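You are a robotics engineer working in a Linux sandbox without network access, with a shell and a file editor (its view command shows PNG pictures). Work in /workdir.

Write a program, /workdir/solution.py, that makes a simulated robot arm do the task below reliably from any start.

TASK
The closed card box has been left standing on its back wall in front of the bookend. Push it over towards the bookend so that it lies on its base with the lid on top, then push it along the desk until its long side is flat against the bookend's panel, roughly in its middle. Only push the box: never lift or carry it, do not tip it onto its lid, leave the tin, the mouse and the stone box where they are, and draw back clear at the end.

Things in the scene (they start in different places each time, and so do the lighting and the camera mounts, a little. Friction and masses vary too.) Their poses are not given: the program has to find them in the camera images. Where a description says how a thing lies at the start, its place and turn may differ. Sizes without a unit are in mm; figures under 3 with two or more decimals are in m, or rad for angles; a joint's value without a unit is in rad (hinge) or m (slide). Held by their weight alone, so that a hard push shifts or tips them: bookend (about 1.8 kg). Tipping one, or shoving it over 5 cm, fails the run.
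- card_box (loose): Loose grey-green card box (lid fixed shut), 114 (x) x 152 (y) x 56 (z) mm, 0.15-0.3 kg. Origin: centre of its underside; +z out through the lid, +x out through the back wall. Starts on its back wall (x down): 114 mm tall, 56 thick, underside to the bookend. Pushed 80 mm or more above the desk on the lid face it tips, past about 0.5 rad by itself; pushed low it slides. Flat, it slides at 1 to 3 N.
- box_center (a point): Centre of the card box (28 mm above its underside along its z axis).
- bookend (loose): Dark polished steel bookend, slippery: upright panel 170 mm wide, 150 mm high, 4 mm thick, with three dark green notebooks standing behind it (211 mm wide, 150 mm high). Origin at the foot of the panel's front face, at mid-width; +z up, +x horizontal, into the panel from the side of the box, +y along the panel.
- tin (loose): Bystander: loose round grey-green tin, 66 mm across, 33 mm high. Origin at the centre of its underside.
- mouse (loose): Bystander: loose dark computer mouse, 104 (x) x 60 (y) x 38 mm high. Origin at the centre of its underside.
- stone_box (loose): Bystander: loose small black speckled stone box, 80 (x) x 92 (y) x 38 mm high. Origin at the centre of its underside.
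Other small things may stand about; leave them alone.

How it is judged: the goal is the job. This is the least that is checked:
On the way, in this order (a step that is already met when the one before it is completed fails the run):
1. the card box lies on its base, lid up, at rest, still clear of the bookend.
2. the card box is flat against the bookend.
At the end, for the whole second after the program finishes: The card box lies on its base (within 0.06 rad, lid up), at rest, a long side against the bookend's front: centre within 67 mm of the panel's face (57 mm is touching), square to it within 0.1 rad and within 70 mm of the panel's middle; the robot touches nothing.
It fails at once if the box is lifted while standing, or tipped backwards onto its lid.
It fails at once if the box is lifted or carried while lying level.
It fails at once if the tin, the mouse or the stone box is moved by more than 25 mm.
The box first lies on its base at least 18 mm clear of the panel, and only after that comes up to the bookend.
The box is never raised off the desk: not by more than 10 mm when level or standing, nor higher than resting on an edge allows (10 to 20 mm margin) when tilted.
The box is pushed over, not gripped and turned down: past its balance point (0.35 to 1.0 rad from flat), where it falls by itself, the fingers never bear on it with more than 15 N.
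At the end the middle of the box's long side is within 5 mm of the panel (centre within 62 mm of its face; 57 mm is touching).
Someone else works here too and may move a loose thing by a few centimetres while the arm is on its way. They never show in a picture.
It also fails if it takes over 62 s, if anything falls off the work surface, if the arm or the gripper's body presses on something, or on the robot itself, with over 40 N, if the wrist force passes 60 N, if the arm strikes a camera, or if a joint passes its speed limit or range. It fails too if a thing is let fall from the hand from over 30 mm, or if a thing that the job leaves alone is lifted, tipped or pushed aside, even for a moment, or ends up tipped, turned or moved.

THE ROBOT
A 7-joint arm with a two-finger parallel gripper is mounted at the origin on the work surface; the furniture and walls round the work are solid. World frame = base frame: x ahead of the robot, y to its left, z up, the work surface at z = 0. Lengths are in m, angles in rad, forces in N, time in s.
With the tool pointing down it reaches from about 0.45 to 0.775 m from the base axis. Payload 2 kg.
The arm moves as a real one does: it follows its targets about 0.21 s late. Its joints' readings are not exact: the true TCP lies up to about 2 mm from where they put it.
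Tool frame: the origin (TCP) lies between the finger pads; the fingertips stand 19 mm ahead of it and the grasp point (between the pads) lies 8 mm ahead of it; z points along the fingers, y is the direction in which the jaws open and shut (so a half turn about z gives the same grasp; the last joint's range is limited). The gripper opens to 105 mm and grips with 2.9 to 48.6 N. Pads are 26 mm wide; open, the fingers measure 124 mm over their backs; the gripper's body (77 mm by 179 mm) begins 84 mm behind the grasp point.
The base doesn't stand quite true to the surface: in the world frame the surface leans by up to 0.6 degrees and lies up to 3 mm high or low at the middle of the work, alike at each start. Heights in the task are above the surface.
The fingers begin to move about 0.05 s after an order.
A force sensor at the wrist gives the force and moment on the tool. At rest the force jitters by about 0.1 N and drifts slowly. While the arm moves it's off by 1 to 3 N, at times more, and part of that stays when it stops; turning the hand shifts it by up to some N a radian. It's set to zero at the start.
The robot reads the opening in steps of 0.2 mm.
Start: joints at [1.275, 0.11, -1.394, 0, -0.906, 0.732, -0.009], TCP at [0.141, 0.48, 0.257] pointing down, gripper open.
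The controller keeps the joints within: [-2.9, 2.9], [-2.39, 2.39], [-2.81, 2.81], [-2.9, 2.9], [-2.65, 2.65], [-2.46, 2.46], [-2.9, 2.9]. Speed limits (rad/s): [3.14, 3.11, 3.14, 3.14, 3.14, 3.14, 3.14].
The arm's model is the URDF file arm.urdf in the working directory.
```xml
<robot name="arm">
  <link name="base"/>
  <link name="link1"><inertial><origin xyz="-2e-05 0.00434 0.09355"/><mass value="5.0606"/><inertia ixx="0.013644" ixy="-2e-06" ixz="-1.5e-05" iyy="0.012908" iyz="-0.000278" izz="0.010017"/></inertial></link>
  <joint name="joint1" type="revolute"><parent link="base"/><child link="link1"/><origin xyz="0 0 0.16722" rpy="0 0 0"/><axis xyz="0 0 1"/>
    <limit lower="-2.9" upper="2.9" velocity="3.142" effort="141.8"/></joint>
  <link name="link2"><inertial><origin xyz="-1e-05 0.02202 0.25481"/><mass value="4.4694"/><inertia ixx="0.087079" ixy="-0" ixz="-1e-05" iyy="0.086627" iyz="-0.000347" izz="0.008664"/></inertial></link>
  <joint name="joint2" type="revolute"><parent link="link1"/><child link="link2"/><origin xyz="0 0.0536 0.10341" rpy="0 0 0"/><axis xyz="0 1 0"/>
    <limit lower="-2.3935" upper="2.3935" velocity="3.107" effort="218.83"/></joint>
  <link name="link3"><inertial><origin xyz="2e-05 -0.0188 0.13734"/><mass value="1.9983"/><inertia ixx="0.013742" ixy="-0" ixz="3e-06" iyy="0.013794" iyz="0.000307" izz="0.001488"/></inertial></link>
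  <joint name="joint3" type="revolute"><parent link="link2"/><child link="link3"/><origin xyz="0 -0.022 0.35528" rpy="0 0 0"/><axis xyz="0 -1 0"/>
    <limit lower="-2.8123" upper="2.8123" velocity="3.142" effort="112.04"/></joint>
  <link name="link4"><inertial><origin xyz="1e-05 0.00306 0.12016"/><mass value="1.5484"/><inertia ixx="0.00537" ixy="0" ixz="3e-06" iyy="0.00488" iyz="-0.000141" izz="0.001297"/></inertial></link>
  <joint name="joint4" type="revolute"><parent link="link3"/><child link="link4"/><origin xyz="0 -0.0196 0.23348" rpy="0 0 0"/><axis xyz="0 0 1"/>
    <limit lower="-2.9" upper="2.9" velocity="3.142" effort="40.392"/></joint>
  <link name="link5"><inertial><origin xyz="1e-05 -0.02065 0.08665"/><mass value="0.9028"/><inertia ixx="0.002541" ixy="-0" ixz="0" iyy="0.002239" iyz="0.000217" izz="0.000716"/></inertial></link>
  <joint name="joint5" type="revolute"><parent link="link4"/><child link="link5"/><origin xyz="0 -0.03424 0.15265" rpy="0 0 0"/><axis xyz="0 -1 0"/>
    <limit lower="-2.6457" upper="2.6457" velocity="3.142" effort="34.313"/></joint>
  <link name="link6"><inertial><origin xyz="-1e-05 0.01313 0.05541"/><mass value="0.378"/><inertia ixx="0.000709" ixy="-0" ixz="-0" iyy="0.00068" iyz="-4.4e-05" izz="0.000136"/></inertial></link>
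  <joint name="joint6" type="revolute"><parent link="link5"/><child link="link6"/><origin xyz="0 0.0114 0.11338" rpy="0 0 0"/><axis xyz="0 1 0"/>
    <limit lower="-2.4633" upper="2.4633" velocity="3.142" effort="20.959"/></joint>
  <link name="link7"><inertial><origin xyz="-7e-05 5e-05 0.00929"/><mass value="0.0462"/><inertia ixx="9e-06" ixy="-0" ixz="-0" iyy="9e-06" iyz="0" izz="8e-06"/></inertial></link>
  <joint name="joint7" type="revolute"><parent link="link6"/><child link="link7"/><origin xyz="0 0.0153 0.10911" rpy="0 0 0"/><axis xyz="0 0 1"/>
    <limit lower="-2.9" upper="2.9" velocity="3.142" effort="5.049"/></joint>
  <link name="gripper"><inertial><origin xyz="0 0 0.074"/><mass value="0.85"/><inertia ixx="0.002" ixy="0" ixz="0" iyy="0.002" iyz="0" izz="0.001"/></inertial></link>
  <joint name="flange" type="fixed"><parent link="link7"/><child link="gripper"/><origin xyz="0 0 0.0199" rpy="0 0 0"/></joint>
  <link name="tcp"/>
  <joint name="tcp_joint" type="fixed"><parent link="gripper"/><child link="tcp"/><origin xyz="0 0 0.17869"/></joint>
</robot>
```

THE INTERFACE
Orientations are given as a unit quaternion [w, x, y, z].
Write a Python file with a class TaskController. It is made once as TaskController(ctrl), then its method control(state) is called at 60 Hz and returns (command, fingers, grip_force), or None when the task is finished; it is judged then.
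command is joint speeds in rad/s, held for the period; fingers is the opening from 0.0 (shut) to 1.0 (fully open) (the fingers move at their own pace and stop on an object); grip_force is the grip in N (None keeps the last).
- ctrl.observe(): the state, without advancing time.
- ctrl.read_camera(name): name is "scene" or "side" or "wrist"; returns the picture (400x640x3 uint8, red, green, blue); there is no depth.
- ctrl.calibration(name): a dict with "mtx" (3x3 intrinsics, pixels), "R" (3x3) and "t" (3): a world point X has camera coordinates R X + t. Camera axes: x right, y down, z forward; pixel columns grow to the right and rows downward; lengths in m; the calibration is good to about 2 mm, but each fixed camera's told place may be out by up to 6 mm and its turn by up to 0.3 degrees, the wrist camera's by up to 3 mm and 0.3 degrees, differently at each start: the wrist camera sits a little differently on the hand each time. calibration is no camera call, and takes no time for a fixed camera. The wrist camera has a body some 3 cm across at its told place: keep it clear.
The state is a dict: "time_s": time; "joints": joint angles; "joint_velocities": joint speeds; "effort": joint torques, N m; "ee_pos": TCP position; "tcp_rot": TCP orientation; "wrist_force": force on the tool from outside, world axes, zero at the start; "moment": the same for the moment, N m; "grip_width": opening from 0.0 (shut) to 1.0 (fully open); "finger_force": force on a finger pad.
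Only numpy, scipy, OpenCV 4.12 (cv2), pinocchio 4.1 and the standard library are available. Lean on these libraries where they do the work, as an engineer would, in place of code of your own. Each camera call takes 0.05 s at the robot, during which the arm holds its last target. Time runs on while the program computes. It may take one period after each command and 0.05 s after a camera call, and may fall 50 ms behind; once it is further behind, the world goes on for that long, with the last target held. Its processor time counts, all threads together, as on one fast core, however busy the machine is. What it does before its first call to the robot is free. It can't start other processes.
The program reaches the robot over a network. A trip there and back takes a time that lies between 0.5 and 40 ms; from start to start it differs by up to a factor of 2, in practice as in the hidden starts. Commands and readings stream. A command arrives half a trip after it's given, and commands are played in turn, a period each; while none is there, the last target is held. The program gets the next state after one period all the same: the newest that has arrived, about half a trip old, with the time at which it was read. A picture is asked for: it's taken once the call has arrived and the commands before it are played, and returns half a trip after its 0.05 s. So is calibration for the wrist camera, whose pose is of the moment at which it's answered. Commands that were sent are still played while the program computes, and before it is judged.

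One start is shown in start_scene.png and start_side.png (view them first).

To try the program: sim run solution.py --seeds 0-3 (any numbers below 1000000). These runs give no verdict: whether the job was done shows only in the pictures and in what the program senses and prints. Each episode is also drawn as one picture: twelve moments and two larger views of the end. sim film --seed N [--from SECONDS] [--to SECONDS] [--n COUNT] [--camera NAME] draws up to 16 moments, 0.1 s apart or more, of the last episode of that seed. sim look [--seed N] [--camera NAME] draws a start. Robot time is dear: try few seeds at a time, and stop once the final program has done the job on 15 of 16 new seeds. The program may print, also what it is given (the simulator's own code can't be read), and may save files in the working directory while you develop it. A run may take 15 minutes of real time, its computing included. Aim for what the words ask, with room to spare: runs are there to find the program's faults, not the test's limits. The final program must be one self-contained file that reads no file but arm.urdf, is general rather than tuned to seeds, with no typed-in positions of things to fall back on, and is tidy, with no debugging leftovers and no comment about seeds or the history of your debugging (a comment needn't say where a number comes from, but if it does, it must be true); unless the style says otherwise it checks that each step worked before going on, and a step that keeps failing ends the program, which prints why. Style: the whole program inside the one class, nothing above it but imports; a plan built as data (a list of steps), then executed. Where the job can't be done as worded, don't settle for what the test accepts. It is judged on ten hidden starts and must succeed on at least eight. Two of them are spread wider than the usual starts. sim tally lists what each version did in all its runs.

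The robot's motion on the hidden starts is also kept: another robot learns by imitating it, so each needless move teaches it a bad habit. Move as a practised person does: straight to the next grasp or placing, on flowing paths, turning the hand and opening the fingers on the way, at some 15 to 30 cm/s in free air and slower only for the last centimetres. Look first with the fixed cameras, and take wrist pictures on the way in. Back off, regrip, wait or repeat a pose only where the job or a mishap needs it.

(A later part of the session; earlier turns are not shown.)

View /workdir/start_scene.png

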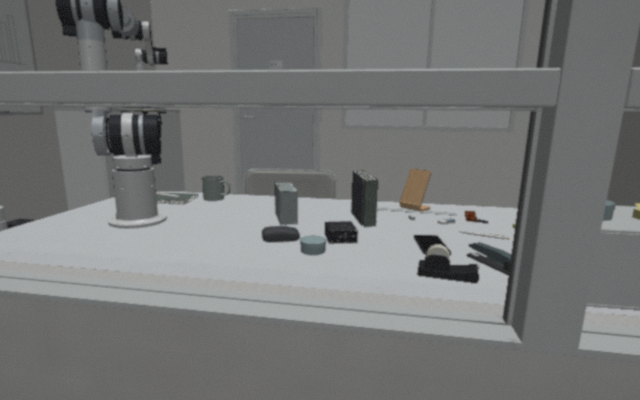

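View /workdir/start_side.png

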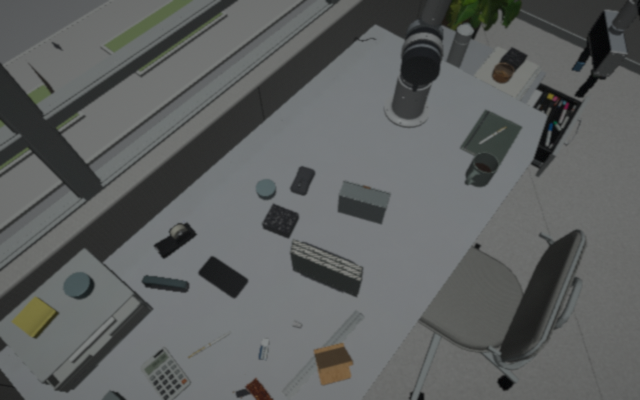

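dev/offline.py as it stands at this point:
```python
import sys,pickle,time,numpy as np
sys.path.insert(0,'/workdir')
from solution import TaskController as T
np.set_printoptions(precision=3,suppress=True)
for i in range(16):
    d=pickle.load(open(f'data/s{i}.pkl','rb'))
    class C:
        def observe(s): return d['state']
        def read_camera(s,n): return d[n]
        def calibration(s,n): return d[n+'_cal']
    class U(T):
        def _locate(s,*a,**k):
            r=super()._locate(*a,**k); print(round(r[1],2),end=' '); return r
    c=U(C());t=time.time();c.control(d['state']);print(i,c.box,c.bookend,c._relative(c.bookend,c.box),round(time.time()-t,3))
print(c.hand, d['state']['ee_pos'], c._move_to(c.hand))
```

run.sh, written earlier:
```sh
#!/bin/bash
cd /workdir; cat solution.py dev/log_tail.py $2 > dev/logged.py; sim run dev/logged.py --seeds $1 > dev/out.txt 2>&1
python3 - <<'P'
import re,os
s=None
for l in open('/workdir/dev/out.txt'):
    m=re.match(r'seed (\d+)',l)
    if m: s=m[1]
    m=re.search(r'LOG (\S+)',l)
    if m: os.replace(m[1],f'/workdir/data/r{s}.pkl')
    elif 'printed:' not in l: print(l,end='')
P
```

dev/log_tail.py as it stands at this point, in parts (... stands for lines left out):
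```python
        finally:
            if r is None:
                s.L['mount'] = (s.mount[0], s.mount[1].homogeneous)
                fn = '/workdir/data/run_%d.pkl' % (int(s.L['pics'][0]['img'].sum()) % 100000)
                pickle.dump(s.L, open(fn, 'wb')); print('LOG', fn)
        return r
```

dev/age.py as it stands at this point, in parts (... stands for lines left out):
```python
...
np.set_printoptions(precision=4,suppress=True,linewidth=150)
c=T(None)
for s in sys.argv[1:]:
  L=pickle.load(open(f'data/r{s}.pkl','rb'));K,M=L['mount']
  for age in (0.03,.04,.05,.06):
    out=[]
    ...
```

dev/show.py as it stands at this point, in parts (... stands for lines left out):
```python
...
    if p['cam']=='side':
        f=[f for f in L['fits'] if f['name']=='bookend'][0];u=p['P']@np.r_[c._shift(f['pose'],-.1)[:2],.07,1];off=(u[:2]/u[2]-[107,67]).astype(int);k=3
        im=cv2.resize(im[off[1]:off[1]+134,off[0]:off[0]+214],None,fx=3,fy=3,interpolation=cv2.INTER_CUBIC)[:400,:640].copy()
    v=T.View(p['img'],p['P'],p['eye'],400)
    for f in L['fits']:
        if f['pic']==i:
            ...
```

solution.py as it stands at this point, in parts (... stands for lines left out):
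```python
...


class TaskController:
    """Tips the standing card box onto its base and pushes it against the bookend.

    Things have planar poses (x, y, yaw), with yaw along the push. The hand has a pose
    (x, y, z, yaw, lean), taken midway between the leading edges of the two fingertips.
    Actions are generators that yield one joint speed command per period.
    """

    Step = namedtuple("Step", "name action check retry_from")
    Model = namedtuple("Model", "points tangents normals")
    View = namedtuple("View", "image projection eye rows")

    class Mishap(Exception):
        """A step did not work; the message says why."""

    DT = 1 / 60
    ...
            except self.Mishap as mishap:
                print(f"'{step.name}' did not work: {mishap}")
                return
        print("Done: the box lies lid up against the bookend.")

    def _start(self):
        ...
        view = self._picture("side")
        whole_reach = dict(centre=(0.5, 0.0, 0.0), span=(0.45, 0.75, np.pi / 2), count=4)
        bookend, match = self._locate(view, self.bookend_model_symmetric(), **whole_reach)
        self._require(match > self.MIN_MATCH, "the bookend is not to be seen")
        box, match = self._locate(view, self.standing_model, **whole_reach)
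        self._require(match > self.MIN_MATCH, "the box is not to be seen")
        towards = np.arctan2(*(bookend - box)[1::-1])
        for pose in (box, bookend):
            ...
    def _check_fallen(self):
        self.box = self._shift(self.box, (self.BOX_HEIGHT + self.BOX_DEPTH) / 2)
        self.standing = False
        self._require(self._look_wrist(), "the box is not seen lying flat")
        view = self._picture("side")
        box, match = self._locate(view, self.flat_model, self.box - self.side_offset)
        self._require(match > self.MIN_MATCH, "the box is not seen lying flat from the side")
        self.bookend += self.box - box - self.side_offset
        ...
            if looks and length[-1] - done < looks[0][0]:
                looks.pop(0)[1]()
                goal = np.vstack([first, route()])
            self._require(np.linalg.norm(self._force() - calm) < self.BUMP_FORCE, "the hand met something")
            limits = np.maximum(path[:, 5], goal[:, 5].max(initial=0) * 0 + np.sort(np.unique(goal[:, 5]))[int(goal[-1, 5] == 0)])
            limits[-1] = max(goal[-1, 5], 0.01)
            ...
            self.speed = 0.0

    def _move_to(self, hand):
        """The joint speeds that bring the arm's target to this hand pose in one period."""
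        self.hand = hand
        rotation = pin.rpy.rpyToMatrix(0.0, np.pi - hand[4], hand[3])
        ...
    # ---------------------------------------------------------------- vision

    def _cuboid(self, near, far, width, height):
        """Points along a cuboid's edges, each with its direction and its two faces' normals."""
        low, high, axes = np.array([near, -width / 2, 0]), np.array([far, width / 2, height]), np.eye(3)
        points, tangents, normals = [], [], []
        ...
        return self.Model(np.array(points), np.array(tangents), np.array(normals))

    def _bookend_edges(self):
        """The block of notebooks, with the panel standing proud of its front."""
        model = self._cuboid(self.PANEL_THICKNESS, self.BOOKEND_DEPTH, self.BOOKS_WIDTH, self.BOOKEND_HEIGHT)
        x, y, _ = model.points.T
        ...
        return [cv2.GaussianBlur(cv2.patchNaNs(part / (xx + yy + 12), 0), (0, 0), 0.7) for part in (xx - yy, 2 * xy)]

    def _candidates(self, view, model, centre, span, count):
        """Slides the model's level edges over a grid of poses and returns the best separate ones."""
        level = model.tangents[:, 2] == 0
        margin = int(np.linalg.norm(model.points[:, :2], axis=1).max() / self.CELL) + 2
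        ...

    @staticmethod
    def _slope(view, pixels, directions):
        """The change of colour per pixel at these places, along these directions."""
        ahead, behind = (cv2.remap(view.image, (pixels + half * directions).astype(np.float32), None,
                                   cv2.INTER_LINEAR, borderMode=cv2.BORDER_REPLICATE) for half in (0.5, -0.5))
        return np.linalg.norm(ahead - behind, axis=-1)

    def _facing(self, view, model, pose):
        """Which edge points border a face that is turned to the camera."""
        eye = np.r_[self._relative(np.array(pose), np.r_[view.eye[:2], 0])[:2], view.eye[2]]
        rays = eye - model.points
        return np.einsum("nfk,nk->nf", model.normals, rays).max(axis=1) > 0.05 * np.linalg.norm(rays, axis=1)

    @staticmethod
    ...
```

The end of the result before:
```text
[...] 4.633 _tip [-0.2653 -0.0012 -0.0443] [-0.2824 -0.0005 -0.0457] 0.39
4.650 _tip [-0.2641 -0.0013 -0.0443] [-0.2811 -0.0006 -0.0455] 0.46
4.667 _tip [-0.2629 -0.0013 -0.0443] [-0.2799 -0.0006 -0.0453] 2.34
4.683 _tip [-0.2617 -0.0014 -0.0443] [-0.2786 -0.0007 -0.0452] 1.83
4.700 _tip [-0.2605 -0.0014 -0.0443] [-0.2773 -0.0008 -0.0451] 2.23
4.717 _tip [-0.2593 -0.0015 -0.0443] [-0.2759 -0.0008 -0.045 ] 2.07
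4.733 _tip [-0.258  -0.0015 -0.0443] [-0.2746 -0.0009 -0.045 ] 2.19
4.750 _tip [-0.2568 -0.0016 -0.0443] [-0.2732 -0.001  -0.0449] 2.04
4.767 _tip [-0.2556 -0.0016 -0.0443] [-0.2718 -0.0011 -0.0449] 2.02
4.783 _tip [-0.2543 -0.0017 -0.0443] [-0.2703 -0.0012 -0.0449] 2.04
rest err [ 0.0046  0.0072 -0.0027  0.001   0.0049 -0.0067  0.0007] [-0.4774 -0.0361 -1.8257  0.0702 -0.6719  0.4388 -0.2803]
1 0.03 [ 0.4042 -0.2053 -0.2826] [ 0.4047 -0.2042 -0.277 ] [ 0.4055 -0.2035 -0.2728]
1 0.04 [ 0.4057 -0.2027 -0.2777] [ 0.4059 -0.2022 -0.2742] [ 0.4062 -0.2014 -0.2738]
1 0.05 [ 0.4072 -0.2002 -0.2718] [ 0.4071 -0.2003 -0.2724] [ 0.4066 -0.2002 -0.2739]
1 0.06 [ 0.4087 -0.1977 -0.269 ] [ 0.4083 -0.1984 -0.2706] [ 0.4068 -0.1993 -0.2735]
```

```bash
cd /workdir; cat > dev/chk.py <<'E'
import sys,pickle,time,numpy as np,cv2
sys.path.insert(0,'/workdir')
from solution import TaskController as T
np.set_printoptions(precision=3,suppress=True)
W=[]
for i in range(16):
    d=pickle.load(open(f'data/s{i}.pkl','rb'));W.append(cv2.resize(d['wrist'][150:,:,::-1],None,fx=.7,fy=.7))
    cv2.line(W[-1],(0,int(45*.7)),(640,int(45*.7)),(0,0,255))
    class C:
        def observe(s): return d['state']
        def read_camera(s,n): return d[n]
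        def calibration(s,n): return d[n+'_cal']
    c=T(C());c.control(d['state']);v=c._picture('side')
    m=c._cuboid(-.04,.04,.092,.038);p,q=c._locate(v,m,c._shift(c.bookend,-.13,-.2),(.06,.06,.4),4)
    corners=np.array([c._relative(c.bookend,c._shift(p,a,b))[:2] for a in(-.04,.04) for b in(-.046,.046)])
    fl=c._shift(c.box,.085);bc=np.array([c._relative(c.bookend,c._shift(fl,a,-.076))[:2] for a in(-.057,.057)])
    print(i,round(q,2),c._relative(c.bookend,p),'stone ymax',corners[:,1].max().round(3),'box ymin',bc[:,1].min().round(3))
cv2.imwrite('pics/w.png',np.vstack([np.hstack(W[i*4:i*4+4]) for i in range(4)]))
for g,y,a in [(.1,-.036,-.24),(.085,-.05,-.3),(.085,-.08,-.35),(.06,-.05,-.3),(.04,.03,.3),(.1,.03,-.3),(.1,0,.3)]:
    p=np.array([-.057-g,y,a]);s=b=0;lo=0
    while p[0]<-.057:
        ws,wb=c._steer(-p[0]-.057,p[1],p[2]);s+=.35*(ws-s);b+=.35*(wb-b);p=c._shift(p,.001,.001*s)+[0,0,b*.001]
    print(g,y,a,'->',p)
E
python3 dev/chk.py
```

View /workdir/pics/w.png

```text
0 0.7 [-0.073 -0.214  0.04 ] stone ymax -0.166 box ymin -0.055
1 0.89 [-0.086 -0.215 -0.052] stone ymax -0.167 box ymin -0.092
2 0.67 [-0.068 -0.21  -0.163] stone ymax -0.158 box ymin -0.095
3 0.72 [-0.083 -0.212 -0.016] stone ymax -0.166 box ymin -0.107
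4 0.67 [-0.068 -0.203  0.057] stone ymax -0.155 box ymin -0.112
5 0.74 [-0.08  -0.217 -0.082] stone ymax -0.168 box ymin -0.119
6 0.71 [-0.088 -0.22   0.028] stone ymax -0.173 box ymin -0.083
7 0.84 [-0.069 -0.21   0.172] stone ymax -0.158 box ymin -0.06
8 0.9 [-0.085 -0.214  0.067] stone ymax -0.165 box ymin -0.096
9 0.89 [-0.082 -0.21   0.097] stone ymax -0.161 box ymin -0.057
10 0.71 [-0.086 -0.212  0.161] stone ymax -0.16 box ymin -0.103
11 0.7 [-0.076 -0.215  0.05 ] stone ymax -0.167 box ymin -0.079
12 0.67 [-0.079 -0.208 -0.041] stone ymax -0.16 box ymin -0.124
13 0.78 [-0.08  -0.225  0.034] stone ymax -0.178 box ymin -0.085
14 0.76 [-0.084 -0.208 -0.002] stone ymax -0.162 box ymin -0.075
15 0.87 [-0.081 -0.221  0.162] stone ymax -0.169 box ymin -0.112
0.1 -0.036 -0.24 -> [-0.056 -0.005  0.001]
0.085 -0.05 -0.3 -> [-0.057 -0.031  0.001]
0.085 -0.08 -0.35 -> [-0.056 -0.064  0.001]
0.06 -0.05 -0.3 -> [-0.057 -0.042  0.   ]
0.04 0.03 0.3 -> [-0.057  0.03   0.005]
0.1 0.03 -0.3 -> [-0.057  0.001 -0.   ]
0.1 0 0.3 -> [-0.057  0.    -0.   ]
```

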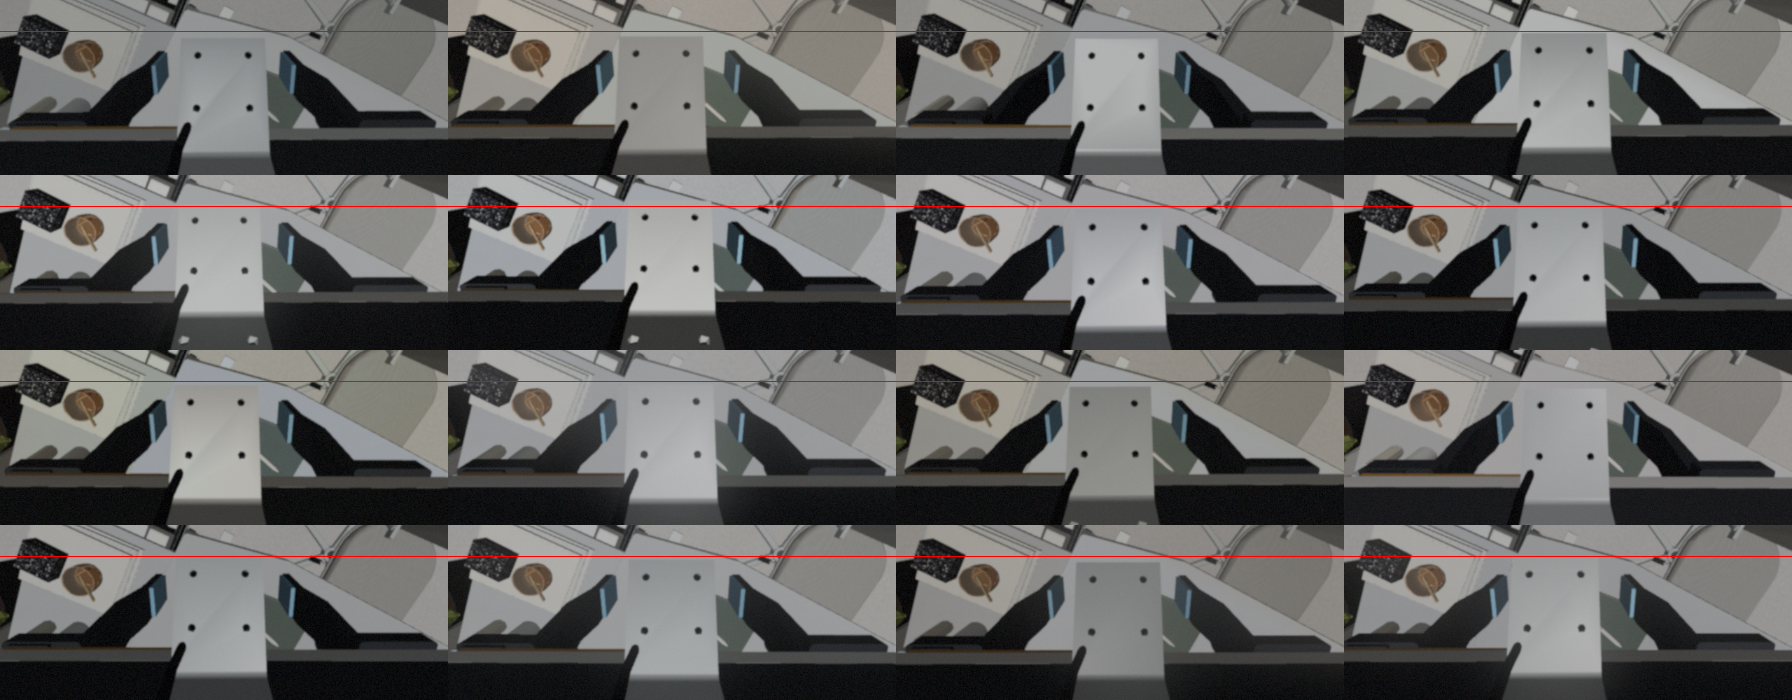

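```bash
cd /workdir; cat > solution.py <<'E'
import itertools
from collections import deque, namedtuple

import cv2
import numpy as np
import pinocchio as pin
from scipy.interpolate import BSpline


class TaskController:
    """Tips the standing card box onto its base and pushes it against the bookend.

    Both pushes are made with the two spread fingertips, which hold the box square to the hand.
    The box and the bookend are found by fitting their edges to the pictures.

    A thing's pose is (x, y, yaw), with yaw along the push: the box's is taken at its centre,
    the bookend's at the foot of its panel. The hand's pose is (x, y, z, yaw, lean), taken
    midway between the fingertips' leading edges. Actions are generators of joint speeds.
    """

    Step = namedtuple("Step", "name box_is action check")
    Model = namedtuple("Model", "points tangents normals")
    View = namedtuple("View", "image projection eye")

    class Mishap(Exception):
        """A step did not work; the message says why."""

    DT = 1 / 60
    TRIES = 3

    # Things
    BOX_DEPTH, BOX_WIDTH, BOX_HEIGHT = 0.114, 0.152, 0.056
    BOX_FRICTION_RADIUS = 0.051
    PANEL_WIDTH, PANEL_THICKNESS = 0.170, 0.004
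    BOOKEND_DEPTH, BOOKEND_WIDTH, BOOKEND_HEIGHT = 0.048, 0.211, 0.150
    LANDING_GAP = 0.018

    # Hand
    TIP_IN_TOOL = np.array([-0.011, 0.0, 0.019])
    OPENING, GRIP_FORCE = 0.85, 30.0
    FINGER_LEVER = 0.040
    LEAN = 0.25

    # Motion
    AIR_SPEED, NEAR_SPEED, PUSH_SPEED, SEAT_SPEED = 0.28, 0.17, 0.075, 0.015
    ACCELERATION = 0.6
    MAX_JOINT_SPEED = 2.4
    CLEAR_HEIGHT, TIP_HEIGHT, PUSH_HEIGHT = 0.165, 0.096, 0.026
    TIP_ANGLE = 0.64
    BUMP_FORCE, BLOCK_FORCE, SEAT_FORCE = 12.0, 7.0, 2.8

    # Vision
    CELL = 0.004
    MIN_MATCH = 0.62
    PICTURE_AGE = 0.05
    PICTURE_PERIODS = 4
    HAND_OUTLINE = np.array([(0, 400), (0, 285), (110, 275), (210, 178),
                             (425, 178), (525, 275), (640, 285), (640, 400)], np.int32)

    def __init__(self, ctrl):
        cv2.setNumThreads(1)
        self.ctrl = ctrl
        self.arm = pin.buildModelFromUrdf("arm.urdf")
        self.arm_data = self.arm.createData()
        self.tcp = self.arm.getFrameId("tcp")

        depth, width, height = self.BOX_DEPTH, self.BOX_WIDTH, self.BOX_HEIGHT
        self.models = {
            "standing": self._cuboid(-height / 2, height / 2, width, depth),
            "flat": self._cuboid(-depth / 2, depth / 2, width, height),
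            "block": self._cuboid(-self.BOOKEND_DEPTH / 2, self.BOOKEND_DEPTH / 2,
                                  self.BOOKEND_WIDTH, self.BOOKEND_HEIGHT),
            "bookend": self._bookend_edges(),
        }

        self.state = None
        self.history = deque(maxlen=60)     # rows of time, joints, wrist force
        self.q = self.hand = None           # the arm's target, as joints and as a hand pose
        self.posture = self.wrist_mount = None
        self.speed = 0.0
        self.lead = 0                       # periods by which the target runs ahead of its schedule
        self.box = self.box_is = self.bookend = None
        self.box_in_hand = None
        self.box_seen = False
        self.box_jump = 0.0
        self.side_offset = np.zeros(3)      # wrist camera's estimate of a pose less the side camera's
        self.felt_panel = False

        self.plan = [
            self.Step("find box and bookend", None, self._find, self._check_room),
            self.Step("reach behind the lid", "standing", self._reach, self._check_lined_up),
            self.Step("tip the box over", "standing", self._tip, self._check_fallen),
            self.Step("get behind the box", "flat", self._get_behind, self._check_lined_up),
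            self.Step("push it to the panel", "flat", self._push, self._check_arrived),
            self.Step("draw back", "flat", self._draw_back, self._check_seated),
        ]
        self.program = self._execute()

    def control(self, state):
        self._note(state)
        command = next(self.program, None)
        return None if command is None else (command, self.OPENING, self.GRIP_FORCE)

    # ------------------------------------------------------------------ running the plan

    def _execute(self):
        """Runs the steps that suit how the box lies; after a mishap, backs off and starts over."""
        self._start()
        failures = {step.name: 0 for step in self.plan}
        while True:
            try:
                for step in self.plan:
                    if step.box_is in (None, self.box_is):
                        yield from step.action()
                        step.check()
                print("Done: the box lies lid up against the bookend.")
                return
            except self.Mishap as mishap:
                failures[step.name] += 1
                print(f"Step '{step.name}' did not work: {mishap}.")
            yield from self._back_off()
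            if failures[step.name] >= self.TRIES:
                print(f"Giving up: step '{step.name}' failed {self.TRIES} times.")
                return

    def _start(self):
        self.q = np.array(self.state["joints"], float)
        self.posture = self.q.copy()
        self.hand = self._hand_pose(self.q)
        told = self.ctrl.calibration("wrist")
        world_to_camera = pin.SE3(np.array(told["R"]), np.array(told["t"]))
        self.wrist_mount = np.array(told["mtx"]), world_to_camera * self._tool(self.q)

    def _note(self, state):
        self.state = state
        if not self.history or state["time_s"] > self.history[-1][0]:
            self.history.append(np.r_[state["time_s"], state["joints"], state["wrist_force"]])

    def _require(self, condition, complaint):
        if not condition:
            raise self.Mishap(complaint)

    # ------------------------------------------------------------------ actions

    def _find(self):
        """Searches the desk ahead of the robot; on a second go the wrist camera is nearer the box."""
        view = self._picture("side")
        desk = dict(centre=(0.5, 0.0, 0.0), span=(0.45, 0.75, np.pi / 2), count=4)
        block, match = self._locate(view, "block", **desk)
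        self._require(match > self.MIN_MATCH, "the bookend is not to be seen")
        if self.box is None:
            box, match = self._locate(view, "standing", **desk)
            self._require(match > self.MIN_MATCH, "the box is not to be seen")
            self.box, self.box_is = self._turned_towards(box, block - box), "standing"
        else:
            self._find_box_again()
        block = self._turned_towards(block, block - self.box)
        self.bookend = self._shift(block, -self.BOOKEND_DEPTH / 2) + self.side_offset
        self._track_bookend(view)
        yield from self._wait(1)

    def _find_box_again(self):
        view = self._picture("wrist")
        fits = {lying: self._locate(view, lying, self.box, span=(0.14, 0.10, 0.6), count=3)
                for lying in ("standing", "flat")}
        lying = max(fits, key=lambda name: fits[name][1])
        self._require(fits[lying][1] > self.MIN_MATCH, "the box is not to be seen")
        self.box, self.box_is = fits[lying][0], lying

    def _reach(self):
        """Swings round to the lid and comes down behind it, watching the box on the way in."""
        start, lid = self.hand.copy(), -self.BOX_HEIGHT / 2

        def route():
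            above = self._at_box(lid - 0.065, self.CLEAR_HEIGHT, self.AIR_SPEED)
            return [*self._arc(start, above), above,
                    self._at_box(lid - 0.050, self.TIP_HEIGHT, self.NEAR_SPEED),
                    self._at_box(lid - 0.015, self.TIP_HEIGHT, self.NEAR_SPEED)]

        looks = [(left, self._look_at_box) for left in (0.17, 0.08, 0.015)]
        yield from self._follow(route, self.PUSH_SPEED, looks)

    def _tip(self):
        """Follows the arc of a point high on the lid to past the balance point, then turns back."""
        pivot = self.BOX_HEIGHT / 2
        angles = np.linspace(0, self.TIP_ANGLE, 4)
        arc = [self._at_box(pivot - self.BOX_HEIGHT * cos + self.TIP_HEIGHT * sin,
                            self.BOX_HEIGHT * sin + self.TIP_HEIGHT * cos, self.PUSH_SPEED)
               for sin, cos in zip(np.sin(angles), np.cos(angles))]
        back = [self._at_box(pivot - 0.020, 0.114, self.NEAR_SPEED),
                self._at_box(pivot - 0.034, 0.100, self.NEAR_SPEED)]
        yield from self._follow(lambda: arc)
        self.box, self.box_is = self._landing(), "flat"
        yield from self._follow(lambda: back, 0.7 * self.NEAR_SPEED, [(0.012, self._look_at_box)])
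        if not self.box_seen:
            yield from self._wait(20)
            self._look_at_box()

    def _get_behind(self):
        """Comes down behind the flat box; if that is already at the panel, square to the panel."""
        wall = -self.BOX_DEPTH / 2

        def route():
            frame = self.box.copy()
            if self._gap(self.box) < 0.02:
                frame[2] = self.bookend[2]
            return [self._at(frame, wall - 0.045, 0.085, self.NEAR_SPEED),
                    self._at(frame, wall - 0.040, self.PUSH_HEIGHT, self.NEAR_SPEED),
                    self._at(frame, wall - 0.010, self.PUSH_HEIGHT, self.NEAR_SPEED)]

        looks = [(0.075, self._compare_cameras), (0.015, self._look_at_box)]
        yield from self._follow(route, self.PUSH_SPEED, looks)

    def _push(self):
        """Steers the box to the panel's middle and slows for the last bit, until the panel is felt."""
        half = self.BOX_DEPTH / 2
        start = self._relative(self._planar(self.hand), self.box)
        grip = np.array([half, start[1]])   # the box's centre, seen from the fingertips
        free_run = start[0] - half
        looks = [(0.055, self._look_at_bookend), (0.030, self._look_at_box)]
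        looks = [look for look in looks if look[0] < self._gap(self.box)]
        steering, forces = np.zeros(2), deque(maxlen=45)
        self.box_in_hand, self.felt_panel = None, False
        while True:
            period = self._next_period(looks, self._gap(self.box))
            if self.box_in_hand is not None and free_run < 0:
                self._require(np.all(np.abs(self.box_in_hand - [half, 0, 0]) < [0.015, 0.025, 0.12]),
                              "the box has slipped off the fingers")
                grip = self.box_in_hand[:2]
            box = self._shift(self._planar(self.hand), *grip)
            if free_run < 0:
                self.box = box
            gap = self._gap(box)

            forces.append(-self._force()[:2] @ [np.cos(box[2]), np.sin(box[2])])
            resistance = forces[-1] - np.median(forces)
            self.felt_panel = resistance > (self.SEAT_FORCE if gap < 0.008 else self.BLOCK_FORCE)
            if self.felt_panel or gap < -0.012:
                return

            if free_run < 0:
                steering += 0.35 * (self._steer(gap, *self._relative(self.bookend, box)[1:]) - steering)
            slip, bend = steering
            allowed = np.sqrt(self.SEAT_SPEED ** 2 + 0.4 * max(gap - 0.004, 0))
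            self.speed = min(self.speed + self.ACCELERATION * period, self.PUSH_SPEED, allowed)
            ahead = self.speed * period / np.hypot(1, slip)
            free_run -= ahead
            x, y, yaw = self._shift(self._shift(box, ahead, slip * ahead) + [0, 0, bend * ahead], *-grip)
            yield self._move_to(np.array([x, y, self.PUSH_HEIGHT, yaw, self.LEAN]))

    def _steer(self, gap, offset, yaw):
        """The box's sideways slip and turn per metre pushed, such that both fingers stay on it."""
        run = gap - 0.008
        bearing = np.arctan2(-offset, max(run - 0.008, 0.012))
        most = np.clip(6.0 * (run - 0.014), 0.0, 0.3)
        heading = np.clip(bearing - np.clip(bearing, -0.3, 0.3), -most, most)
        bend = np.clip((heading - yaw) / 0.009, -12.0, 12.0)
        turning = bend * self.BOX_FRICTION_RADIUS ** 2
        low, high = (np.array([-1, 1]) * self.FINGER_LEVER - turning) / (self.BOX_DEPTH / 2)
        slip = np.clip(np.tan(np.clip(bearing - yaw, -0.42, 0.42)), low, high)
        return np.array([slip * np.clip(run / 0.008 + 0.5, 0, 1), bend])

    def _draw_back(self):
        self.speed = 0.05
        yield from self._back_off()
        self._look_at_bookend()
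        self._look_at_box()

    def _back_off(self):
        """Leaves the box straight backwards and rises to where the wrist camera sees all of it."""
        if self.hand[2] < self.CLEAR_HEIGHT - 0.01:
            here, height = self._planar(self.hand), self.hand[2]
            route = [self._at(here, -0.035, height, self.AIR_SPEED),
                     self._at(here, -0.060, self.CLEAR_HEIGHT, self.AIR_SPEED)]
            self.speed = min(self.speed, 0.05)
            yield from self._follow(lambda: route, guarded=False)
        yield from self._wait(8)

    # ------------------------------------------------------------------ checks

    def _check_room(self):
        box = self._landing() if self.box_is == "standing" else self.box
        _, offset, yaw = self._relative(self.bookend, box)
        self._require(abs(yaw) < 0.8 and abs(offset) < 0.15, "the box is not in front of the bookend")
        if self.box_is == "standing":
            corner = self.BOX_WIDTH / 2 * abs(np.sin(yaw))
            self._require(self._gap(box) > max(self.LANDING_GAP, corner),
                          "there is no room for the box to fall clear of the panel")

    def _check_lined_up(self):
        self._require(self.box_seen, "the wrist camera does not see the box")
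        ahead, aside, turn = self._relative(self._planar(self.hand), self.box)
        room = ahead - (self.BOX_HEIGHT if self.box_is == "standing" else self.BOX_DEPTH) / 2
        self._require(room > -0.004 and abs(aside) < 0.018 and abs(turn) < 0.25, "the box has been moved")
        self._check_room()

    def _check_fallen(self):
        self._require(self.box_seen, "the box is not seen lying flat")

    def _check_arrived(self):
        self._require(self._gap(self.box) < 0.010, "the box is held up short of the panel")

    def _check_seated(self):
        self._require(self.box_seen, "the wrist camera does not see the box")
        _, offset, yaw = self._relative(self.bookend, self.box)
        gap = self._gap(self.box)
        print(f"The box is {1e3 * gap:.1f} mm from the panel, {1e3 * offset:.0f} mm off its middle "
              f"and {yaw:.3f} rad off square; the panel was {'' if self.felt_panel else 'not '}felt.")
        self._require(gap < (0.004 if self.felt_panel else 0.002) and abs(yaw) < 0.05,
                      "the box is not flat against the panel")
        self._require(abs(offset) < 0.065, "the box is too far from the panel's middle")

    # ------------------------------------------------------------------ looks

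    def _look_at_box(self):
        view, joints = self._wrist_picture()
        box, match = self._locate(view, self.box_is, self.box)
        self.box_seen = match > self.MIN_MATCH
        if self.box_seen:
            self.box = box
            self.box_in_hand = self._relative(self._planar(self._hand_pose(joints)), box)

    def _look_at_bookend(self):
        self._track_bookend(self._picture("side"))

    def _track_bookend(self, view):
        bookend, match = self._locate(view, "bookend", self.bookend - self.side_offset)
        if match > self.MIN_MATCH:
            self.bookend = bookend + self.side_offset

    def _compare_cameras(self):
        """Ties the side camera to the wrist camera by the box that both see, and so the bookend."""
        view = self._picture("side")
        self._track_bookend(view)
        bookend = self.bookend - self.side_offset
        outline = cv2.convexHull(self._project(view, self.models["bookend"].points, bookend).astype(np.int32))
        self._blank(view.image, outline)
        box, match = self._locate(view, "flat", self.box - self.side_offset)
        if match > self.MIN_MATCH and np.linalg.norm((self.box - box)[:2]) < 0.025:
            self.side_offset = (self.box - box) * [1, 1, 0]
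            self.bookend = bookend + self.side_offset

    # ------------------------------------------------------------------ planar geometry

    @staticmethod
    def _planar(hand):
        return hand[[0, 1, 3]]

    @staticmethod
    def _shift(pose, ahead, left=0.0):
        cos, sin = np.cos(pose[2]), np.sin(pose[2])
        return pose + np.array([cos * ahead - sin * left, sin * ahead + cos * left, 0.0])

    @staticmethod
    def _relative(frame, pose):
        cos, sin = np.cos(frame[2]), np.sin(frame[2])
        x, y, yaw = pose - frame
        return np.array([cos * x + sin * y, cos * y - sin * x, yaw])

    @staticmethod
    def _turned_towards(pose, direction):
        """Of a cuboid's two equal poses, half a turn apart, the one that points along direction."""
        turns = np.round((np.arctan2(direction[1], direction[0]) - pose[2]) / np.pi)
        return pose + [0, 0, np.pi * turns]

    def _landing(self):
        """Where the standing box will lie once it is tipped."""
        return self._shift(self.box, (self.BOX_HEIGHT + self.BOX_DEPTH) / 2)

    def _gap(self, flat_box):
        return -self._relative(self.bookend, flat_box)[0] - self.BOX_DEPTH / 2

    # ------------------------------------------------------------------ motion

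    def _at(self, frame, ahead, height, speed):
        """A route point (hand pose and speed limit) on the centre line of a planar pose."""
        x, y, yaw = self._shift(frame, ahead)
        return np.array([x, y, height, yaw, self.LEAN, speed])

    def _at_box(self, ahead, height, speed):
        return self._at(self.box, ahead, height, speed)

    def _arc(self, start, end):
        """Route points that sweep round the arm's base, turning the hand on the way."""
        radii = np.hypot(start[0], start[1]), np.hypot(end[0], end[1])
        angles = np.arctan2(start[1], start[0]), np.arctan2(end[1], end[0])
        points = []
        for share in (0.25, 0.5, 0.75):
            radius, angle = np.interp(share, (0, 1), radii), np.interp(share, (0, 1), angles)
            rest = start[2:] + share * np.array([0.9, 1.15, 1.15]) * (end[2:5] - start[2:])
            points.append(np.r_[radius * np.cos(angle), radius * np.sin(angle), rest, self.AIR_SPEED])
        return points

    def _follow(self, route, end_speed=0.0, looks=(), guarded=True):
        """Follows a spline from the hand along route(), which bends to what the looks find."""
        looks, goal = list(looks), route()
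        first = np.r_[self.hand, goal[0][5]]
        points = eased = np.vstack([first, goal])
        knots = np.r_[0, 0, np.linspace(0, 1, len(points) - 1), 1, 1]
        grid = np.linspace(0, 1, 300)
        basis = BSpline.design_matrix(grid, knots, 2).toarray()
        progress, left, calm = 0.0, np.inf, self._force()
        while progress < 1:
            period = self._next_period(looks, left)
            if guarded:
                self._require(np.linalg.norm(self._force() - calm) < self.BUMP_FORCE, "the hand met something")
            eased = eased + 0.22 * (np.vstack([first, route()]) - eased)
            points = points + 0.22 * (eased - points)
            path = basis @ points
            strides = np.linalg.norm(np.diff(path[:, :4], axis=0) * [1, 1, 1, 0.06], axis=1)
            length = np.r_[0, np.cumsum(strides + 1e-9)]
            done = np.interp(progress, grid, length)
            limits = np.r_[path[:-1, 5], max(end_speed, 0.015)]
            braking = limits ** 2 + 2 * self.ACCELERATION * (length - done)
            self.speed = min(self.speed + self.ACCELERATION * period, np.sqrt(braking[length >= done].min()))
            left = length[-1] - done - self.speed * period
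            if left < 0 and end_speed > 0:
                break
            progress = np.interp(length[-1] - left, length, grid)
            yield self._move_to(np.array([np.interp(progress, grid, column) for column in path.T[:5]]))
        if looks:
            looks[-1][1]()
        self.speed = min(self.speed, end_speed)

    def _next_period(self, looks, left):
        """Takes the first of the (distance left, look) pairs when it is due.

        The arm holds its target during a picture, so the target runs at double pace just before
        and after one, which keeps the motion even. Returns the time that the next command covers.
        """
        due = bool(looks) and left < looks[0][0]
        if due and self.lead >= self.PICTURE_PERIODS // 2:
            looks.pop(0)[1]()
            self.lead -= self.PICTURE_PERIODS
        if due or self.lead < 0:
            self.lead += 1
            return 2 * self.DT
        return self.DT

    def _wait(self, periods):
        self.speed, self.lead = 0.0, 0
        for _ in range(periods):
            yield np.zeros(7)

    def _move_to(self, hand):
        """The joint speeds that bring the arm's target to this hand pose in one period."""
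        self.hand = hand
        rotation = pin.rpy.rpyToMatrix(0.0, np.pi - hand[4], hand[3])
        position = hand[:3] - rotation @ self.TIP_IN_TOOL
        q = self.q + 0.25 * self.speed * (self.posture - self.q) * [0, 0, 0, 1, 1, 1, 0]
        for _ in range(2):
            tool = self._tool(q)
            error = np.r_[position - tool.translation, pin.log3(rotation @ tool.rotation.T)]
            jacobian = pin.computeFrameJacobian(self.arm, self.arm_data, q, self.tcp, pin.LOCAL_WORLD_ALIGNED)
            q += jacobian.T @ np.linalg.solve(jacobian @ jacobian.T + 1e-5 * np.eye(6), error)
        q = np.clip(q, self.arm.lowerPositionLimit + 0.05, self.arm.upperPositionLimit - 0.05)
        command = (q - self.q) / self.DT
        command /= max(1.0, np.abs(command).max() / self.MAX_JOINT_SPEED)
        self.q = self.q + command * self.DT
        return command

    def _tool(self, q):
        pin.framesForwardKinematics(self.arm, self.arm_data, q)
        return self.arm_data.oMf[self.tcp].copy()

    def _hand_pose(self, q):
        tool = self._tool(q)
        yaw = np.arctan2(-tool.rotation[0, 1], tool.rotation[1, 1])
        return np.r_[tool.act(self.TIP_IN_TOOL), yaw, np.arcsin(-tool.rotation[2, 0])]

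    def _force(self):
        return np.mean([row[8:] for row in list(self.history)[-2:]], axis=0)

    # ------------------------------------------------------------------ pictures

    def _picture(self, camera):
        if camera == "wrist":
            return self._wrist_picture()[0]
        image = self.ctrl.read_camera(camera)
        told = self.ctrl.calibration(camera)
        return self._view(image, np.array(told["mtx"]), np.c_[told["R"], told["t"]], blur=0.7)

    def _wrist_picture(self):
        """A wrist view with the hand blanked out, and the joints at the moment it was taken."""
        image = self.ctrl.read_camera("wrist")
        self._note(self.ctrl.observe())
        log = np.array(self.history)
        moment = self.state["time_s"] - self.PICTURE_AGE
        joints = np.array([np.interp(moment, log[:, 0], joint) for joint in log.T[1:8]])
        intrinsics, tool_to_camera = self.wrist_mount
        extrinsics = (tool_to_camera * self._tool(joints).inverse()).homogeneous[:3]
        view = self._view(image, intrinsics, extrinsics, blur=1.2)
        self._blank(view.image, self.HAND_OUTLINE)
        return view, joints

    def _view(self, image, intrinsics, extrinsics, blur):
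        smooth = cv2.GaussianBlur(image.astype(np.float32), (0, 0), blur)
        return self.View(smooth, intrinsics @ extrinsics, -extrinsics[:, :3].T @ extrinsics[:, 3])

    @staticmethod
    def _blank(image, outline):
        """Marks a part of a picture as unknown."""
        mask = cv2.fillPoly(np.zeros(image.shape[:2], np.uint8), [outline], 1)
        image[cv2.dilate(mask, np.ones((3, 3))) > 0] = np.nan

    # ------------------------------------------------------------------ edge models

    def _cuboid(self, near, far, width, height):
        """Points along a cuboid's edges, each with its direction and its two faces' normals."""
        low, high, axes = np.array([near, -width / 2, 0]), np.array([far, width / 2, height]), np.eye(3)
        points, tangents, normals = [], [], []
        for along in range(3):
            others = [axis for axis in range(3) if axis != along]
            count = max(3, round((high - low)[along] / (0.028 if along == 2 else 0.014)))
            for sides, index in itertools.product(itertools.product((-1, 1), repeat=2), range(count)):
                point = low + (high - low) * (index + 1) / (count + 1)
                point[others] = np.where(np.array(sides) > 0, high[others], low[others])
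                points.append(point)
                tangents.append(axes[along])
                normals.append(axes[others] * np.array(sides)[:, None])
        return self.Model(np.array(points), np.array(tangents), np.array(normals))

    def _bookend_edges(self):
        """The block of notebooks, with the panel standing proud of its front."""
        model = self._cuboid(self.PANEL_THICKNESS, self.BOOKEND_DEPTH, self.BOOKEND_WIDTH, self.BOOKEND_HEIGHT)
        x, y, _ = model.points.T
        x[np.isclose(x, self.PANEL_THICKNESS) & (np.abs(y) < self.PANEL_WIDTH / 2)] = 0.0
        return model

    def _locate(self, view, name, centre, span=(0.07, 0.07, 0.4), count=2):
        """A model's best pose within span of centre, and how well it matches (0 to 1)."""
        model = self.models[name]
        fits = [self._refine(view, model, pose) for pose in self._candidates(view, model, centre, span, count)]
        return max(fits, key=lambda fit: fit[1])

    def _candidates(self, view, model, centre, span, count):
        """Slides the model's level edges over a grid of poses and returns the best separate ones."""
        level = model.tangents[:, 2] == 0
        margin = int(np.linalg.norm(model.points[:, :2], axis=1).max() / self.CELL) + 2
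        columns, rows = (2 * int(half / self.CELL) + 1 for half in span[:2])
        origin = np.array(centre[:2]) - self.CELL * np.array([columns // 2, rows // 2])
        size = (columns + 2 * margin, rows + 2 * margin)
        planes = {height: self._edge_directions(view, origin - margin * self.CELL, size, height)
                  for height in np.unique(model.points[level, 2])}
        best, best_yaw = np.full((rows, columns), -1, np.float32), np.zeros((rows, columns))
        for yaw in centre[2] + np.arange(-span[2], span[2] + 0.01, 0.08):
            shown = level & self._facing(view, model, np.array([*centre[:2], yaw]))
            cells = np.rint(self._place(model.points[shown], (0, 0, yaw))[:, :2] / self.CELL).astype(int) + margin
            crosswise = {height: cv2.addWeighted(cos, np.cos(2 * yaw), sin, np.sin(2 * yaw), 0)
                         for height, (cos, sin) in planes.items()}
            total = np.zeros((rows, columns), np.float32)
            for (i, j), height, across in zip(cells, model.points[shown, 2], model.tangents[shown, 1]):
                (np.add if across else np.subtract)(total, crosswise[height][j:j + rows, i:i + columns], out=total)
            total /= len(cells)
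            best_yaw[total > best] = yaw
            np.maximum(best, total, out=best)
        poses = []
        for _ in range(count):
            j, i = np.unravel_index(best.argmax(), best.shape)
            poses.append(np.r_[origin + self.CELL * np.array([i, j]), best_yaw[j, i]])
            cv2.circle(best, (int(i), int(j)), 4, -1, cv2.FILLED)
        return poses

    def _edge_directions(self, view, corner, size, height):
        """The picture laid on a level plane, as edge strength times cos and sin of twice the normal's angle."""
        plane = np.array([[self.CELL, 0, corner[0]], [0, self.CELL, corner[1]], [0, 0, height], [0, 0, 1]])
        flat = cv2.warpPerspective(view.image, view.projection @ plane, size,
                                   flags=cv2.INTER_LINEAR | cv2.WARP_INVERSE_MAP, borderValue=(np.nan,) * 3)
        dx, dy = cv2.Sobel(flat, -1, 1, 0, scale=1 / 8), cv2.Sobel(flat, -1, 0, 1, scale=1 / 8)
        xx, yy, xy = (cv2.transform(product, np.ones((1, 3))) for product in (dx * dx, dy * dy, dx * dy))
        return [cv2.GaussianBlur(cv2.patchNaNs(part / (xx + yy + 12), 0), (0, 0), 0.7)
                for part in (xx - yy, 2 * xy)]

    def _refine(self, view, model, pose):
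        """Pulls the model's edges onto the picture's by robust least squares; returns pose and match."""
        for reach in (0.010, 0.006, 0.004):
            facing = self._facing(view, model, pose)
            points = model.points[facing]
            pixels = self._project(view, points, pose)
            tangents = self._project(view, points + 0.001 * model.tangents[facing], pose) - pixels
            tangents /= np.linalg.norm(tangents, axis=1, keepdims=True)
            normals = tangents[:, ::-1] * [-1, 1]
            jacobian = np.stack([np.sum((self._project(view, points, pose + nudge) - pixels) * normals, axis=1)
                                 for nudge in 1e-4 * np.eye(3)], axis=1) / 1e-4
            window = np.clip(reach * np.linalg.norm(jacobian[:, :2], axis=1).max(), 2.0, 25.0)
            errors, strength, shown = self._nearest_edges(view, pixels, normals, window)
            change = np.zeros(3)
            for _ in range(4):
                misses = (errors - jacobian @ change) / window
                weights = strength ** 2 / (strength ** 2 + 16) / (1 + (misses / 0.35) ** 2)
                change = np.linalg.solve(jacobian.T @ (weights[:, None] * jacobian) + np.diag([1e3, 1e3, 1]),
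                                         jacobian.T @ (weights * errors))
            pose = pose + change
        found = pixels + errors[:, None] * normals
        lengthwise = np.nan_to_num(self._slope(view, found[:, None], tangents[:, None])[:, 0])
        clean = np.clip((strength ** 2 - lengthwise ** 2) / (strength ** 2 + lengthwise ** 2 + 4), 0, 1)
        return pose, float(np.sum(clean[np.abs(misses) < 0.7]) / max(shown.sum(), 0.55 * len(shown)))

    def _nearest_edges(self, view, pixels, normals, window):
        """Along each normal: the offset of the best edge, its strength, and whether the place is in view."""
        offsets = np.arange(-np.ceil(window), np.ceil(window) + 0.1, 0.5)
        slopes = self._slope(view, pixels[:, None] + offsets[:, None] * normals[:, None], normals[:, None])
        shown = np.isfinite(slopes).all(axis=1)
        slopes[~shown] = 0.0
        peak = np.argmax((slopes * np.exp(-0.5 * (offsets / window) ** 2))[:, 1:-1], axis=1) + 1
        before, top, after = (slopes[np.arange(len(peak)), peak + k] for k in (-1, 0, 1))
        between = 0.25 * (before - after) / np.minimum(before - 2 * top + after, -1e-6)
        return offsets[peak] + np.clip(between, -0.5, 0.5), top, shown

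    @staticmethod
    def _slope(view, pixels, directions):
        """The change of colour per pixel at these places, along these directions."""
        ahead, behind = (cv2.remap(view.image, (pixels + half * directions).astype(np.float32), None,
                                   cv2.INTER_LINEAR, borderValue=(np.nan,) * 3) for half in (0.5, -0.5))
        return np.linalg.norm(ahead - behind, axis=-1)

    def _facing(self, view, model, pose):
        """Which edge points border a face that is turned to the camera."""
        rays = np.r_[self._relative(pose, view.eye)[:2], view.eye[2]] - model.points
        return np.einsum("nfk,nk->nf", model.normals, rays).max(axis=1) > 0.05 * np.linalg.norm(rays, axis=1)

    @staticmethod
    def _place(points, pose):
        cos, sin = np.cos(pose[2]), np.sin(pose[2])
        return points @ np.array([[cos, sin, 0], [-sin, cos, 0], [0, 0, 1]]) + [pose[0], pose[1], 0]

    def _project(self, view, points, pose):
        rays = self._place(points, pose) @ view.projection[:, :3].T + view.projection[:, 3]
        return rays[:, :2] / rays[:, 2:]
E
cat > dev/log_tail.py <<'E'


import pickle, time
_Base = TaskController
class TaskController(_Base):
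    def __init__(s, ctrl):
        s.L = dict(ticks=[], pics=[], fits=[])
        class P:
            def __getattr__(p, n): return getattr(ctrl, n)
            def read_camera(p, n):
                s.cam = n; s.t0 = s.state['time_s']; s.raw = ctrl.read_camera(n); return s.raw
        super().__init__(P())
    def _view(s, *a, **k):
        v = super()._view(*a, **k)
        s.L['pics'].append(dict(cam=s.cam, img=s.raw, t0=s.t0, t=s.state['time_s'], P=v.projection, eye=v.eye, hist=np.array(s.history), tick=len(s.L['ticks'])))
        return v
    def _locate(s, view, name, *a, **k):
        t = time.process_time(); r = super()._locate(view, name, *a, **k)
        pic = [i for i, p in enumerate(s.L['pics']) if p['P'] is view.projection][0]
        s.L['fits'].append(dict(pic=pic, name=name, pose=r[0].copy(), match=r[1], model=tuple(s.models[name]), ms=1e3*(time.process_time()-t)))
        return r
    def control(s, st):
        r = None
        try:
            r = super().control(st)
            g = s.program.gi_yieldfrom if r is not None else None
            s.L['ticks'].append(dict(st=st, q=s.q.copy(), hand=s.hand.copy(), step=g.__name__ if g else '', off=s.side_offset.copy(), box=None if s.box is None else s.box.copy(), bookend=None if s.bookend is None else s.bookend.copy()))
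        finally:
            if r is None:
                s.L['mount'] = (s.wrist_mount[0], s.wrist_mount[1].homogeneous)
                fn = '/workdir/data/run_%d.pkl' % (int(s.L['pics'][0]['img'].sum()) % 100000)
                pickle.dump(s.L, open(fn, 'wb')); print('LOG', fn)
        return r
E
sed -i "s/,p\['eye'\],400)/,p['eye'])/" dev/show.py
cat > dev/sum.py <<'E'
import sys,pickle,numpy as np
sys.path.insert(0,'/workdir')
from solution import TaskController as T
np.set_printoptions(precision=1,suppress=True,linewidth=200,sign=' ')
c=T(None)
for s in sys.argv[1:]:
    L=pickle.load(open(f'data/r{s}.pkl','rb'));K=L['ticks'];B=[f['pose'] for f in L['fits'] if f['name']=='bookend']
    print('== seed',s,'off',K[-1]['off']*1e3,'az %.2f'%(B[0][2]))
    for n in('standing','flat','bookend'):
        print('  ',n,' '.join('%s%s%.2f'%(L['pics'][f['pic']]['cam'][0],(c._relative(B[0],f['pose'])*1e3).round().astype(int),f['match']) for f in L['fits'] if f['name']==n))
    H=np.array([c._relative(K[-1]['bookend'],c._planar(c._hand_pose(k['st']['joints']))) for k in K]);i=max(i for i,k in enumerate(K) if k['step']=='_push') if any(k['step']=='_push' for k in K) else 0
    print('   hand at seat',H[i]*1e3,'max',(H[i:,0].max()*1e3).round(1),'model gap %.1f'%(c._gap(K[i]['box'])*1e3))
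E
python3 dev/offline.py; dev/run.sh 2-5; python3 dev/sum.py 2 3 4 5
```

```text
0.76 0.97 0.77 0 [ 0.481 -0.065 -0.704] [ 0.627 -0.251 -0.836] [-0.236  0.016  0.132] 0.099
0.89 0.96 0.92 1 [ 0.411 -0.206 -0.29 ] [ 0.656 -0.256 -0.235] [-0.251 -0.008 -0.055] 0.098
0.73 0.95 0.74 2 [ 0.397 -0.276 -1.067] [ 0.555 -0.459 -0.785] [-0.24   0.018 -0.282] 0.097
0.8 0.89 0.83 3 [ 0.356 -0.31  -0.68 ] [ 0.585 -0.424 -0.473] [-0.256 -0.003 -0.207] 0.094
0.77 0.91 0.77 4 [ 0.495 -0.165 -0.996] [ 0.671 -0.331 -0.796] [-0.242 -0.009 -0.199] 0.091
0.77 0.9 0.8 5 [ 0.413 -0.2   -0.94 ] [ 0.621 -0.353 -0.664] [-0.258 -0.007 -0.275] 0.096
0.82 0.89 0.85 6 [ 0.396 -0.217 -0.7  ] [ 0.581 -0.354 -0.604] [-0.23   0.007 -0.096] 0.098
0.88 0.96 0.91 7 [ 0.473 -0.09  -0.508] [ 0.659 -0.259 -0.702] [-0.251  0.009  0.194] 0.095
0.88 0.98 0.9 8 [ 0.385 -0.223 -0.419] [ 0.609 -0.291 -0.333] [-0.234 -0.009 -0.086] 0.096
0.85 0.97 0.9 9 [ 0.415 -0.249 -0.081] [ 0.635 -0.337 -0.342] [-0.237  0.009  0.262] 0.097
0.8 0.98 0.82 10 [ 0.421 -0.121 -0.546] [ 0.624 -0.264 -0.749] [-0.246 -0.033  0.203] 0.096
0.8 0.94 0.84 11 [ 0.477 -0.028 -1.056] [ 0.631 -0.234 -0.824] [-0.256  0.028 -0.232] 0.101
0.81 0.91 0.82 12 [ 0.421 -0.158 -0.964] [ 0.618 -0.311 -0.728] [-0.249 -0.017 -0.236] 0.094
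0.89 0.9 0.92 13 [ 0.491 -0.023 -0.973] [ 0.674 -0.209 -0.681] [-0.259  0.029 -0.292] 0.095
0.83 0.97 0.85 14 [ 0.323 -0.379 -0.16 ] [ 0.554 -0.443 -0.282] [-0.24  -0.004  0.122] 0.099
0.86 0.92 0.9 15 [ 0.471  0.007 -0.907] [ 0.653 -0.154 -0.823] [-0.243 -0.024 -0.084] 0.098
[ 0.144  0.49   0.238  1.284 -0.001] [0.141 0.479 0.257] [ 0.005  0.    -0.    -0.005  0.    -0.     0.004]
seed 2: ran (11.1 s, 0.12 s of it while the program computed)
  peaks (forces smoothed over 0.04 s; joint_speed as a share of its limit): {'wrist_N': 7.69, 'joint_speed': 0.38}
    The box is -0.7 mm from the panel, -1 mm off its middle and -0.003 rad off square; the panel was not felt.
    Done: the box lies lid up against the bookend.
seed 3: ran (11.56 s, 0.12 s of it while the program computed)
  peaks (forces smoothed over 0.04 s; joint_speed as a share of its limit): {'wrist_N': 10.75, 'joint_speed': 0.3}
    The box is -2.7 mm from the panel, -1 mm off its middle and -0.003 rad off square; the panel was not felt.
    Done: the box lies lid up against the bookend.
seed 4: ran (19.82 s, 0.28 s of it while the program computed)
  peaks (forces smoothed over 0.04 s; joint_speed as a share of its limit): {'wrist_N': 13.57, 'joint_speed': 0.28}
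    Step 'draw back' did not work: the wrist camera does not see the box.
    Step 'draw back' did not work: the wrist camera does not see the box.
    Step 'get behind the box' did not work: the wrist camera does not see the box.
    Step 'draw back' did not work: the wrist camera does not see the box.
    Giving up: step 'draw back' failed 3 times.
seed 5: ran (10.85 s, 0.12 s of it while the program computed)
  peaks (forces smoothed over 0.04 s; joint_speed as a share of its limit): {'wrist_N': 8.43, 'joint_speed': 0.43}
    The box is -2.0 mm from the panel, 5 mm off its middle and -0.001 rad off square; the panel was felt.
    Done: the box lies lid up against the bookend.
seed 2 drawn, picture: /workdir/pics/film_21_2.png
seed 3 drawn, picture: /workdir/pics/film_21_3.png
seed 4 drawn, picture: /workdir/pics/film_21_4.png
seed 5 drawn, picture: /workdir/pics/film_21_5.png
4 run
== seed 2 off [-10.5  -0.2   0. ] az -0.79
   standing s[-240    9 -277]0.95 w[-248   -3 -261]0.87 w[-249   -5 -255]0.89 w[-249   -4 -251]0.88
   flat w[-169  -22 -253]0.91 s[-162  -14 -278]0.86 w[-172  -20 -255]0.83 w[-99 -16   8]0.95 w[-64 -15   3]0.72
   bookend s[ 0  0  0]0.75 s[ 0 -8  5]0.75 s[ 0 -8  5]0.75 s[ 0 -7  6]0.75
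Traceback (most recent call last):
  File "/workdir/dev/sum.py", line 12, in <module>
    print('   hand at seat',H[i]*1e3,'max',(H[i:,0].max()*1e3).round(1),'model gap %.1f'%(c._gap(K[i]['box'])*1e3))
                                                                                          ~~~~~~^^^^^^^^^^^^^
  File "/workdir/solution.py", line 371, in _gap
    return -self._relative(self.bookend, flat_box)[0] - self.BOX_DEPTH / 2
            ~~~~~~~~~~~~~~^^^^^^^^^^^^^^^^^^^^^^^^
  File "/workdir/solution.py", line 356, in _relative
    cos, sin = np.cos(frame[2]), np.sin(frame[2])
                      ~~~~~^^^
TypeError: 'NoneType' object is not subscriptable
```

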